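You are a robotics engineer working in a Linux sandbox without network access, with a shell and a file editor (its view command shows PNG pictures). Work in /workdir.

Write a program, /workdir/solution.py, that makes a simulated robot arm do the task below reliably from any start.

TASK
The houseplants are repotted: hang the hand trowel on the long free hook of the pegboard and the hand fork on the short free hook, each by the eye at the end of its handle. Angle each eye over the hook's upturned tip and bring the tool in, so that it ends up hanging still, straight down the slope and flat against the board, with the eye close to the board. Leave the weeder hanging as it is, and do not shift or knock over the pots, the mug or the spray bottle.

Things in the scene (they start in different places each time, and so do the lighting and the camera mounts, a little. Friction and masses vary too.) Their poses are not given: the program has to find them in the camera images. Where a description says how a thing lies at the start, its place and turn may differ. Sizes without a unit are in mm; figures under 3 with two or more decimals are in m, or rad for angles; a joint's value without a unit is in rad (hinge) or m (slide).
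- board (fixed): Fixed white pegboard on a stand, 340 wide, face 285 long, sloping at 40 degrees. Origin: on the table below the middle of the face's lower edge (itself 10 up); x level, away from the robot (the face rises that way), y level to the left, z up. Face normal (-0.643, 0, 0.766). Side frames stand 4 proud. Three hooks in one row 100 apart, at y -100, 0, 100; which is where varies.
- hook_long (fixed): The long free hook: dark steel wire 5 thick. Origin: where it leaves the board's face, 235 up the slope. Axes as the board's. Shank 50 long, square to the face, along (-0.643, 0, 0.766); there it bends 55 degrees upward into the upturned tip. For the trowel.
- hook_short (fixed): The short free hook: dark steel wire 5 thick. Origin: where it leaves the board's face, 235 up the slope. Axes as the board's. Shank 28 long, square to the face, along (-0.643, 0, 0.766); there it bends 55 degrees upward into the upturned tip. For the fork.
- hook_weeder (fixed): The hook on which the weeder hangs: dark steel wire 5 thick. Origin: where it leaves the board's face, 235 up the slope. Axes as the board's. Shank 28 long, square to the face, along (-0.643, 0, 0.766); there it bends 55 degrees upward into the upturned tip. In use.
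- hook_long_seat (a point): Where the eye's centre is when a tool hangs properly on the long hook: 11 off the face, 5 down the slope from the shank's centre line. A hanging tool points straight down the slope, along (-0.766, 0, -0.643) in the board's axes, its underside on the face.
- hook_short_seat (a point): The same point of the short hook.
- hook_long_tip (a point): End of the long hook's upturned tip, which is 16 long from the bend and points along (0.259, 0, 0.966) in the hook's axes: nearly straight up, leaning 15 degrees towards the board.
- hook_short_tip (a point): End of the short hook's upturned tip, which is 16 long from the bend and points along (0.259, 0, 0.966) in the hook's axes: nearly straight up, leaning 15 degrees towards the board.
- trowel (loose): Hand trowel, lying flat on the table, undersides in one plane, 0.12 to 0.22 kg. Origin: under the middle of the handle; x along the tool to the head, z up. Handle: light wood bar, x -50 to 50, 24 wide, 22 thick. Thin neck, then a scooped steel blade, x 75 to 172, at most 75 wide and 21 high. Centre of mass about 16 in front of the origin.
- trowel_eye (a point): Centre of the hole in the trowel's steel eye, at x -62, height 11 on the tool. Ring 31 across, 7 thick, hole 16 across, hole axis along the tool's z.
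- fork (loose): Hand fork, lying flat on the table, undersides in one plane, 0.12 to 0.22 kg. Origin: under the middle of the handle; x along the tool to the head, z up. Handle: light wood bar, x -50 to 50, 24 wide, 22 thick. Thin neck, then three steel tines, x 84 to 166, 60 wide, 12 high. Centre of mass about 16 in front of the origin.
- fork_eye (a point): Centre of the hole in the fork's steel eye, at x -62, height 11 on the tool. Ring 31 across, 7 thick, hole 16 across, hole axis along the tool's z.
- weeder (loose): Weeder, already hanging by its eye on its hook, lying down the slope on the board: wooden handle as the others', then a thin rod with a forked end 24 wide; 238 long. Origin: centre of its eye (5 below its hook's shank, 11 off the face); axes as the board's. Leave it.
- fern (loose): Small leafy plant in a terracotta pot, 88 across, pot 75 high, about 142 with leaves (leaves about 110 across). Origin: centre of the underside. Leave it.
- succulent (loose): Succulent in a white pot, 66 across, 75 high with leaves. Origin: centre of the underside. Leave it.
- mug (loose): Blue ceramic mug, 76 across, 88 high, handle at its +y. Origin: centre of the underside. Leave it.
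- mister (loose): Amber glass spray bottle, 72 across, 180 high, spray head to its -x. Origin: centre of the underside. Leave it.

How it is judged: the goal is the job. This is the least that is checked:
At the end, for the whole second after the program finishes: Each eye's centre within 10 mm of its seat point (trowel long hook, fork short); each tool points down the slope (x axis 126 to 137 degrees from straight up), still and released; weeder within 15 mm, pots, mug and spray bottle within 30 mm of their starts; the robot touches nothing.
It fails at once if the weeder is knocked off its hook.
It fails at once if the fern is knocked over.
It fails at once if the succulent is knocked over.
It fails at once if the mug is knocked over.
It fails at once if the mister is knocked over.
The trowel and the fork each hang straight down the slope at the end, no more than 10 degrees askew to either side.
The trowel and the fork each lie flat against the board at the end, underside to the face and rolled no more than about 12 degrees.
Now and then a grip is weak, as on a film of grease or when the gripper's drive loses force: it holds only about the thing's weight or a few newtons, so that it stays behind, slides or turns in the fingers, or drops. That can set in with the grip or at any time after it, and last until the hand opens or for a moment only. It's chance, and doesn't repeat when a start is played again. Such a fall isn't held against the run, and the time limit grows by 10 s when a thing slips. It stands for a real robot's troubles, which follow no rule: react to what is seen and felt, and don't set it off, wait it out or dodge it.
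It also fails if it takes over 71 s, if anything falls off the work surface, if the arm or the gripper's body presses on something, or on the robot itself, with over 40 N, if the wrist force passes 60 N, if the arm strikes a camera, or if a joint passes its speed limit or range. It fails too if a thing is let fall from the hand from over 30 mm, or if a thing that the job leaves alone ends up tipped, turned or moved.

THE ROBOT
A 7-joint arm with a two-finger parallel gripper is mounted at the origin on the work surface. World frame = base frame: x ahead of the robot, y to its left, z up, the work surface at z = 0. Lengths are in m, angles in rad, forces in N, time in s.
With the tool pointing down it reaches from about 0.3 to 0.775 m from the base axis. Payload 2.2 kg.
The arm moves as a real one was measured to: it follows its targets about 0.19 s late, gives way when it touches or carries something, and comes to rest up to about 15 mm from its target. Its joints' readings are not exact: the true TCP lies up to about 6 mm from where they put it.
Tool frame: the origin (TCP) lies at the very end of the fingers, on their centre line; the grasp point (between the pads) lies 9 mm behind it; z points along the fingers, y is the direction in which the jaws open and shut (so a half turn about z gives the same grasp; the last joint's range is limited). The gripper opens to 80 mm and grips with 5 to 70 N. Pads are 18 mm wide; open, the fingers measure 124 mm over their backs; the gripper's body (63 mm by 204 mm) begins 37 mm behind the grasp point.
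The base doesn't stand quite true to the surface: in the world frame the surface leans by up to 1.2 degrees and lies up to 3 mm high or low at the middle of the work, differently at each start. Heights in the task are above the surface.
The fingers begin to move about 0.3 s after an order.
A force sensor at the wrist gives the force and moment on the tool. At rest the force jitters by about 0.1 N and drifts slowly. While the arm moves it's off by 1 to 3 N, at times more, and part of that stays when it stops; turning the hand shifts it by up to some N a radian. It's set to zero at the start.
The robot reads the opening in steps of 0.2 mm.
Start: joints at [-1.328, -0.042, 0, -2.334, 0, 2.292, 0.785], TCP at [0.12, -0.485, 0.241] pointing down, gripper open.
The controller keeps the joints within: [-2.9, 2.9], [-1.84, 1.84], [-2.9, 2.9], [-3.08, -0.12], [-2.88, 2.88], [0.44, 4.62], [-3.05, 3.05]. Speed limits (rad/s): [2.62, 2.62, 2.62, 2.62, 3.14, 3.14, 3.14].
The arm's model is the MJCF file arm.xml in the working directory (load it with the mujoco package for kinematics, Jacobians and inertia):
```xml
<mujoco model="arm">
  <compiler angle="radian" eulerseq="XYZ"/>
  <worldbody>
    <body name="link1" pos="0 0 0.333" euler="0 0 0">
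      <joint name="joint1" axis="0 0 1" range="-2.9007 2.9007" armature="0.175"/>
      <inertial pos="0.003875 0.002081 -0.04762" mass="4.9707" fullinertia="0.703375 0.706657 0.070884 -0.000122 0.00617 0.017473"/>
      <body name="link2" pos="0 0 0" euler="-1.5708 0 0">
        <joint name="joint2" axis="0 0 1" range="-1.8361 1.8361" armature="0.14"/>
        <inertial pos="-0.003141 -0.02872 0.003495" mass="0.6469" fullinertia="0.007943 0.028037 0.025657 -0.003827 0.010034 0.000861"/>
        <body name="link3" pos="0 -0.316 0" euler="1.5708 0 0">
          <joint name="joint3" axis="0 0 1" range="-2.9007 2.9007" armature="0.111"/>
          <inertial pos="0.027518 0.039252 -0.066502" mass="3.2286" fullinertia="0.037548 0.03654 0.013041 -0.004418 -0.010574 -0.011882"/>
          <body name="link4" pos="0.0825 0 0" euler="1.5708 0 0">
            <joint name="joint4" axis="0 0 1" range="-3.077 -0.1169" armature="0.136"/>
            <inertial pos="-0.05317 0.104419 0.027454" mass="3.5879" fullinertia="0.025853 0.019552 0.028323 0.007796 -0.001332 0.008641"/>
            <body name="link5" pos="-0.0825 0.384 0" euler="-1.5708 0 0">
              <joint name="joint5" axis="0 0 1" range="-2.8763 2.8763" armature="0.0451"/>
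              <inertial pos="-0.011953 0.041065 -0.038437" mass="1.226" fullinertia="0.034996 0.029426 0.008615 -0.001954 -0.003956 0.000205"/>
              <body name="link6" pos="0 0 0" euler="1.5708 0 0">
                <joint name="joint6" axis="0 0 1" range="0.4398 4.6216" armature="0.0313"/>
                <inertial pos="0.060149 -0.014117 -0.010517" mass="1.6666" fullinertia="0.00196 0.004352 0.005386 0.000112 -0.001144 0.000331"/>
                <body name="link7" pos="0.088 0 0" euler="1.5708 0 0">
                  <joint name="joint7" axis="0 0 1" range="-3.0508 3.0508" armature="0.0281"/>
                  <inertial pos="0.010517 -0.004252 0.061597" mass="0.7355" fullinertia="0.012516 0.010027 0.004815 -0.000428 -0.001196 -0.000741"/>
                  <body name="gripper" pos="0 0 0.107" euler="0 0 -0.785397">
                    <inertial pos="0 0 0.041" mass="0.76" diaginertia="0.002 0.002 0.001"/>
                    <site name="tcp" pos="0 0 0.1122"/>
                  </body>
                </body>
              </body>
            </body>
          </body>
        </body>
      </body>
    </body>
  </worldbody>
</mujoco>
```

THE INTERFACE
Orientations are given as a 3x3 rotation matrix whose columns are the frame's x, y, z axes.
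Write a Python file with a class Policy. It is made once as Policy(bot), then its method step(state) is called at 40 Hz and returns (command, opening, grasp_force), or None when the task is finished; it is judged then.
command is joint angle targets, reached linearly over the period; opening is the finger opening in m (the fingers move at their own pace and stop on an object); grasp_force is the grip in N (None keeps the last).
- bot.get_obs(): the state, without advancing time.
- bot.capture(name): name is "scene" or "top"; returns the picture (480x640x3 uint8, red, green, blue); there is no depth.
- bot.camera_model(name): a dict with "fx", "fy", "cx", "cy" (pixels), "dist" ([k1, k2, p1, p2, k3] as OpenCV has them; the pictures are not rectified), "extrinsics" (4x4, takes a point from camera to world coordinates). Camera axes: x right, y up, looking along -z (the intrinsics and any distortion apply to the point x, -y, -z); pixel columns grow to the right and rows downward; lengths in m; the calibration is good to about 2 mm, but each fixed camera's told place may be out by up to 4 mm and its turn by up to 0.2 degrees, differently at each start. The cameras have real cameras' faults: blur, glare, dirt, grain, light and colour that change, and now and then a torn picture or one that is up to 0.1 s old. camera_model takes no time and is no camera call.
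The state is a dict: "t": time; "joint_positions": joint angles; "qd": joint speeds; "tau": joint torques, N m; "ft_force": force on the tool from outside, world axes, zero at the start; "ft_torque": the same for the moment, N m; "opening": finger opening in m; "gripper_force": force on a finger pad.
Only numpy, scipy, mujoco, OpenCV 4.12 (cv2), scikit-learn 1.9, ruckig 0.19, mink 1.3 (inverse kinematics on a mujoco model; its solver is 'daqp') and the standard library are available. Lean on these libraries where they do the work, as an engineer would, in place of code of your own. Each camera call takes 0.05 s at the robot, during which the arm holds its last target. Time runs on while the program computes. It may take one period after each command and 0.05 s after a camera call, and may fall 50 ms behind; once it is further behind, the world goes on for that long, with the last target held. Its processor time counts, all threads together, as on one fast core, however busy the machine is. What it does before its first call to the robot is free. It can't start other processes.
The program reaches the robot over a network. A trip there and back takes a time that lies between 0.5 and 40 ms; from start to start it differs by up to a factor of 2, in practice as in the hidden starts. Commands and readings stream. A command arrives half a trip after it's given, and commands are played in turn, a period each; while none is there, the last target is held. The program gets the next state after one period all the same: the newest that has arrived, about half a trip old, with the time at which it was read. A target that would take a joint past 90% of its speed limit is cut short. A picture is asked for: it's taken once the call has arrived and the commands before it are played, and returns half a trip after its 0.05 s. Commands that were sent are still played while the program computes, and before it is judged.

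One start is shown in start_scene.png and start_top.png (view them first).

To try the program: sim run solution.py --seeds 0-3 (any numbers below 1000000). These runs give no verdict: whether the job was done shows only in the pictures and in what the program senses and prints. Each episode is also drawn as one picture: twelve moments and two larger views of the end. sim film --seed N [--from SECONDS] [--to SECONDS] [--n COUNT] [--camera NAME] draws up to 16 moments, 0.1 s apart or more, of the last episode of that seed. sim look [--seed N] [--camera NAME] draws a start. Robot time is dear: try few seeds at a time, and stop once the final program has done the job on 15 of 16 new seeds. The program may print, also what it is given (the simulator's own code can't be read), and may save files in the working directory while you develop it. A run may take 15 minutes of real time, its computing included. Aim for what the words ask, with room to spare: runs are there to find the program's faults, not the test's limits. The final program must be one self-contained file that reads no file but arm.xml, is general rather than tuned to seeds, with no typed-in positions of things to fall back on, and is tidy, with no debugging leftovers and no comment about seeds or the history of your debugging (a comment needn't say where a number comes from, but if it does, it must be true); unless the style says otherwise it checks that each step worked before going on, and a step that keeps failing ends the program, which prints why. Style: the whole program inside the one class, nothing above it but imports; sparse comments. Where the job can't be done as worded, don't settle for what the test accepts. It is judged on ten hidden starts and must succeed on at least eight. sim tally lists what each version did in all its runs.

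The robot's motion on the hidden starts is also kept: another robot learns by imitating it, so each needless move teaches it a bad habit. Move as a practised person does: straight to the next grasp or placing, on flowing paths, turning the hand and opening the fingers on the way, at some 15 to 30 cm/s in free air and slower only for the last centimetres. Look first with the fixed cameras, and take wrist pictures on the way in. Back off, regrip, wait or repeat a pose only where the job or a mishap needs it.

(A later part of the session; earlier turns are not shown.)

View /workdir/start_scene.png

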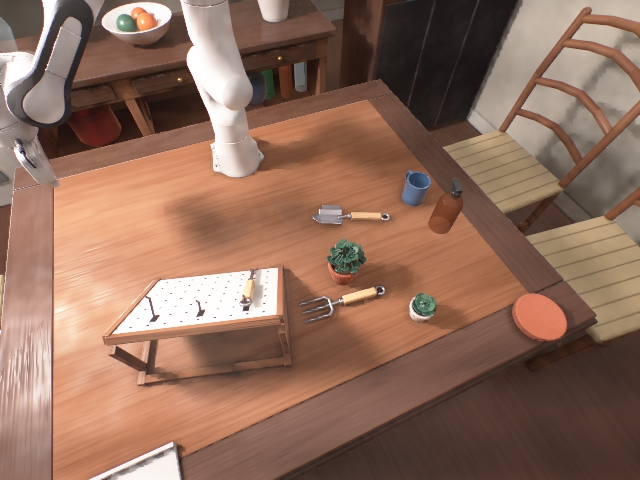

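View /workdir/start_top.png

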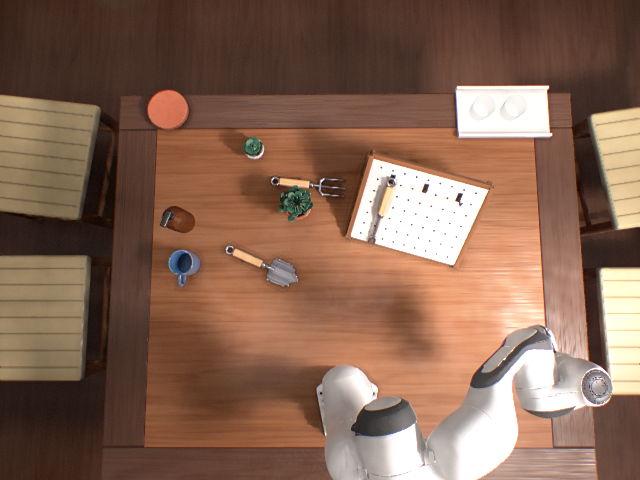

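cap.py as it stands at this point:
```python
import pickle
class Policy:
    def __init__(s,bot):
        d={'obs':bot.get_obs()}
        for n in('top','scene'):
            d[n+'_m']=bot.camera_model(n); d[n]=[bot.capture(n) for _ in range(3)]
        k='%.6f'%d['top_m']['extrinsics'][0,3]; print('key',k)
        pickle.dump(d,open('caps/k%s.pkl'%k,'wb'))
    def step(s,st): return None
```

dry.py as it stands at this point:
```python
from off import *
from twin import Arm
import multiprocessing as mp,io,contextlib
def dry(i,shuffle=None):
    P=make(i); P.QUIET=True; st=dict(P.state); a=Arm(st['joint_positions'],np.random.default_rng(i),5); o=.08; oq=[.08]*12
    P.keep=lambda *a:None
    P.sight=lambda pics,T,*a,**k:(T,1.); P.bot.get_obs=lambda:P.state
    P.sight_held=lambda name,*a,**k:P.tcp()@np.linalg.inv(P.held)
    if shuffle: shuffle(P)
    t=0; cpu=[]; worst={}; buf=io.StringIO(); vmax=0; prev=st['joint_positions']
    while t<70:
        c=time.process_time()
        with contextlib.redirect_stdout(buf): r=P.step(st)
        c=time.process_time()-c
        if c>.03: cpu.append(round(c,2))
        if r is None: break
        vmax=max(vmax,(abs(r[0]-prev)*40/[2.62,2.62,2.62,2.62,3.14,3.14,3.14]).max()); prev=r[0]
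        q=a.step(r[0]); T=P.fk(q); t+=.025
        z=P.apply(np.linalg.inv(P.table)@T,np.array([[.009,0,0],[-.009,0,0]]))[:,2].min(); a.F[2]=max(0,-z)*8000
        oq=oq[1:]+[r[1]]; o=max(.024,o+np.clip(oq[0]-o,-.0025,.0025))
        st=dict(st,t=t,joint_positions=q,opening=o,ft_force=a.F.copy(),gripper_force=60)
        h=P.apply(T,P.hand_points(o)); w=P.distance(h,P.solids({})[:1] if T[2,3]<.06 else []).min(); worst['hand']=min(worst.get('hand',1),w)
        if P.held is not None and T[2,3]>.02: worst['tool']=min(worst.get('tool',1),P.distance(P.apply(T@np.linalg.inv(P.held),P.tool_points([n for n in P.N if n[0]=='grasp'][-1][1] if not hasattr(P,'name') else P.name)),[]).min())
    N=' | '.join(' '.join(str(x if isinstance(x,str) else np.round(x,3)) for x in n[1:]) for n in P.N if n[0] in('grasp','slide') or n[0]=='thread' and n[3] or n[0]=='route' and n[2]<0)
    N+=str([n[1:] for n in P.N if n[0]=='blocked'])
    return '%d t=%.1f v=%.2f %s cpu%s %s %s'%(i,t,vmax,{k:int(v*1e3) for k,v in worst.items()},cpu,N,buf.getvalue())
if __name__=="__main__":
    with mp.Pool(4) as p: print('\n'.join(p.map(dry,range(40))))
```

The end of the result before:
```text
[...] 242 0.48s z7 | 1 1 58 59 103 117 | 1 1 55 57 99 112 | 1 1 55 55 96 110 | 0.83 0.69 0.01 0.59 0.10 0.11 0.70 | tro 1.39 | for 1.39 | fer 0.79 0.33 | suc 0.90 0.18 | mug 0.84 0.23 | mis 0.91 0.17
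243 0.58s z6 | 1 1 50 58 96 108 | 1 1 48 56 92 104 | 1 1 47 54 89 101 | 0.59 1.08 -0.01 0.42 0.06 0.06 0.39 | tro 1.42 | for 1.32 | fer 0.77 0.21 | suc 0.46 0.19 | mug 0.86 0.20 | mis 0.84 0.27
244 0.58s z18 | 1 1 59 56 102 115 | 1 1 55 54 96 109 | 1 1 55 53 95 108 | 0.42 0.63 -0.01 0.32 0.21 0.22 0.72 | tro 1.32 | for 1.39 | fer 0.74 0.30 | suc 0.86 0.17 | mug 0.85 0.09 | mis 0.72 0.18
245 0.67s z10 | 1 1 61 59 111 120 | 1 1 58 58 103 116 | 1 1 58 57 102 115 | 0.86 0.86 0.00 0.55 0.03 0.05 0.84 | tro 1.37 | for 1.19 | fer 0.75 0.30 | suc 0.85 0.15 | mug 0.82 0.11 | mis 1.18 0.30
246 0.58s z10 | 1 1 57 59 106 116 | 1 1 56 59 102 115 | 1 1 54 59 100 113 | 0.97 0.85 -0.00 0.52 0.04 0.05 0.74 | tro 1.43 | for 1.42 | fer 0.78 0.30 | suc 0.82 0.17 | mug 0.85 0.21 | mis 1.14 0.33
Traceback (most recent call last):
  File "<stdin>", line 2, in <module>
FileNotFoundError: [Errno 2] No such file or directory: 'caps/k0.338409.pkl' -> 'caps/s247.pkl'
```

View /workdir/z0.png

```bash
cd /workdir && export OMP_NUM_THREADS=1 && python - <<'P'
import re,os
for s,k in re.findall(r'seed (\d+): (?:(?!seed \d).)*?key (\S+)',open('o.txt').read(),re.S):
    if os.path.exists('caps/k%s.pkl'%k): os.rename('caps/k%s.pkl'%k,'caps/s%s.pkl'%s)
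s=open('dry.py').read().replace("p.map(dry,range(40))","p.map(dry,[i for i in [105,*range(200,260)] if os.path.exists('caps/s%d.pkl'%i)])")
open('dry.py','w').write(s)
P
time python dry.py | grep -v '^$' | cut -c1-220
```

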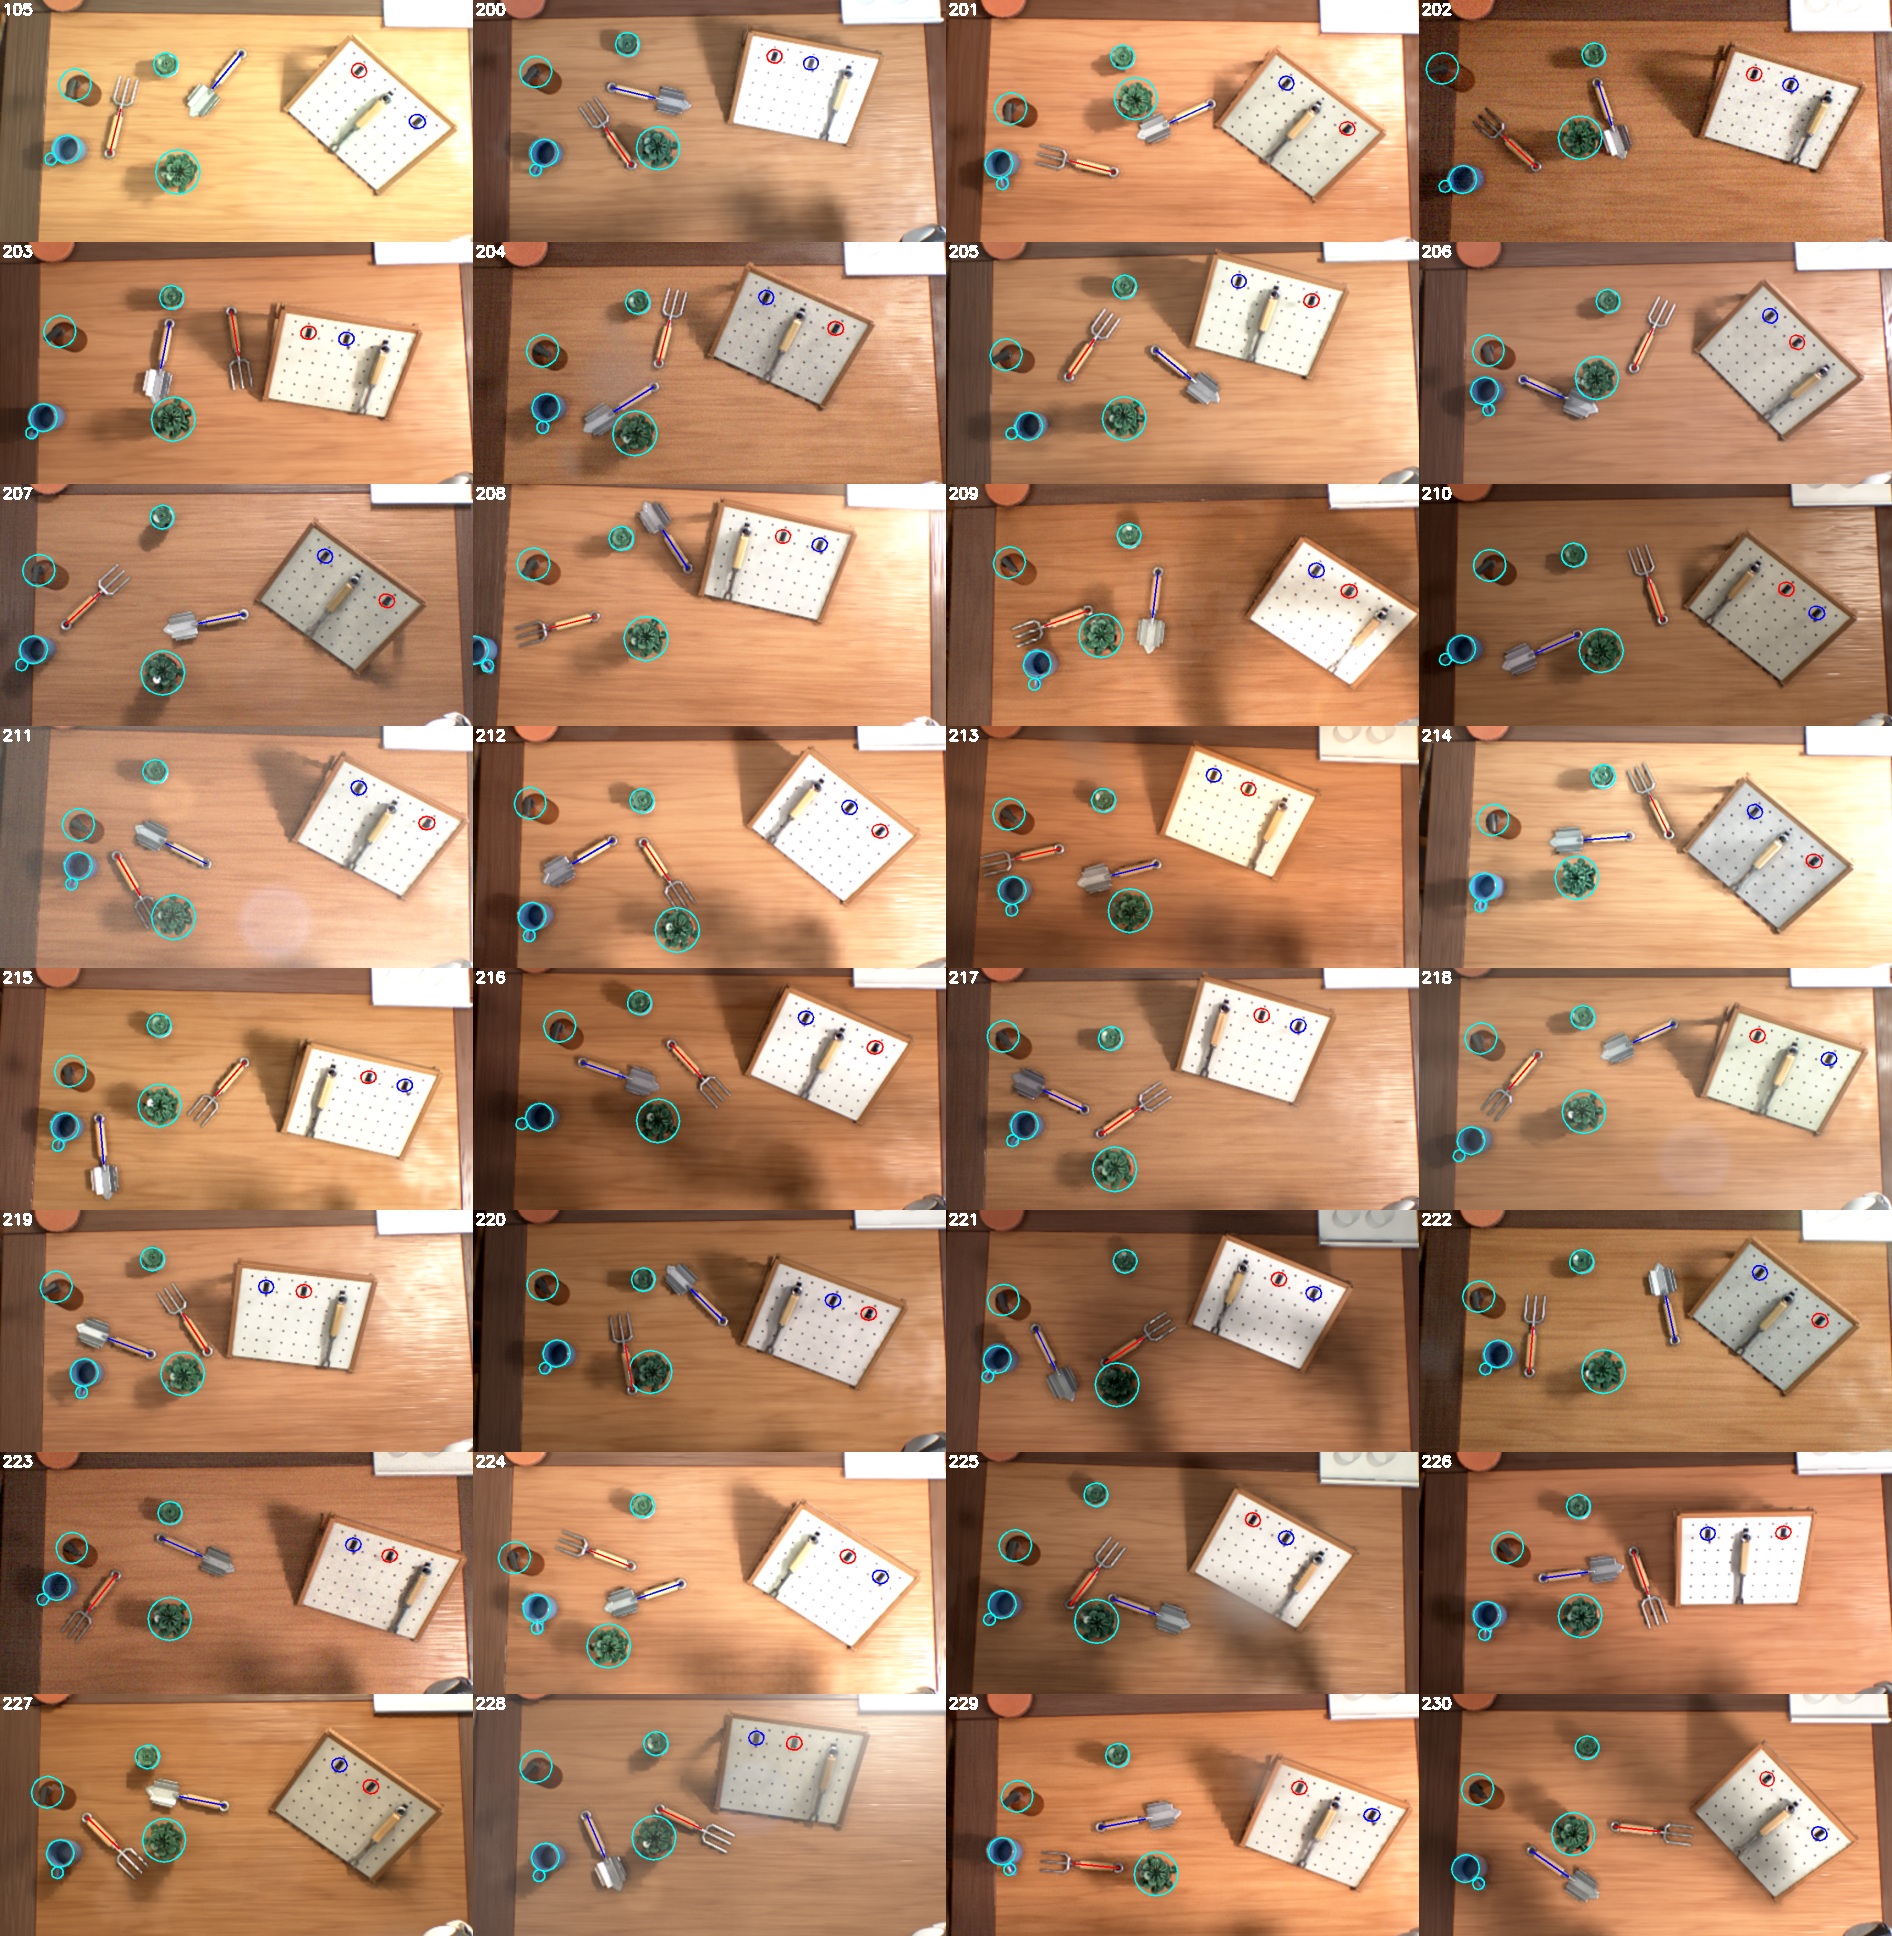

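```text
multiprocessing.pool.RemoteTraceback: 
"""
Traceback (most recent call last):
  File "/workdir/dry.py", line 24, in dry
    N=' | '.join(' '.join(str(x if isinstance(x,str) else np.round(x,3)) for x in n[1:]) for n in P.N if n[0] in('grasp','slide') or n[0]=='thread' and n[3] or n[0]=='route' and n[2]<0)
  File "/workdir/dry.py", line 24, in <genexpr>
    N=' | '.join(' '.join(str(x if isinstance(x,str) else np.round(x,3)) for x in n[1:]) for n in P.N if n[0] in('grasp','slide') or n[0]=='thread' and n[3] or n[0]=='route' and n[2]<0)
                 ~~~~~~~~^^^^^^^^^^^^^^^^^^^^^^^^^^^^^^^^^^^^^^^^^^^^^^^^^^^^^^^^^^^^^^^
  File "/workdir/dry.py", line 24, in <genexpr>
    N=' | '.join(' '.join(str(x if isinstance(x,str) else np.round(x,3)) for x in n[1:]) for n in P.N if n[0] in('grasp','slide') or n[0]=='thread' and n[3] or n[0]=='route' and n[2]<0)
                                                          ~~~~~~~~^^^^^
numpy._core._exceptions._UFuncOutputCastingError: Cannot cast ufunc 'multiply' output from dtype('float64') to dtype('bool') with casting rule 'same_kind'
"""

The above exception was the direct cause of the following exception:

Traceback (most recent call last):
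  File "/workdir/dry.py", line 28, in <module>
    with mp.Pool(4) as p: print('\n'.join(p.map(dry,[i for i in [105,*range(200,260)] if os.path.exists('caps/s%d.pkl'%i)])))
                                          ~~~~~^^^^^^^^^^^^^^^^^^^^^^^^^^^^^^^^^^^^^^^^^^^^^^^^^^^^^^^^^^^^^^^^^^^^^^^^^^^^
numpy._core._exceptions._UFuncOutputCastingError: Cannot cast ufunc 'multiply' output from dtype('float64') to dtype('bool') with casting rule 'same_kind'

real	0m9.562s
user	0m29.256s
sys	0m0.577s
```

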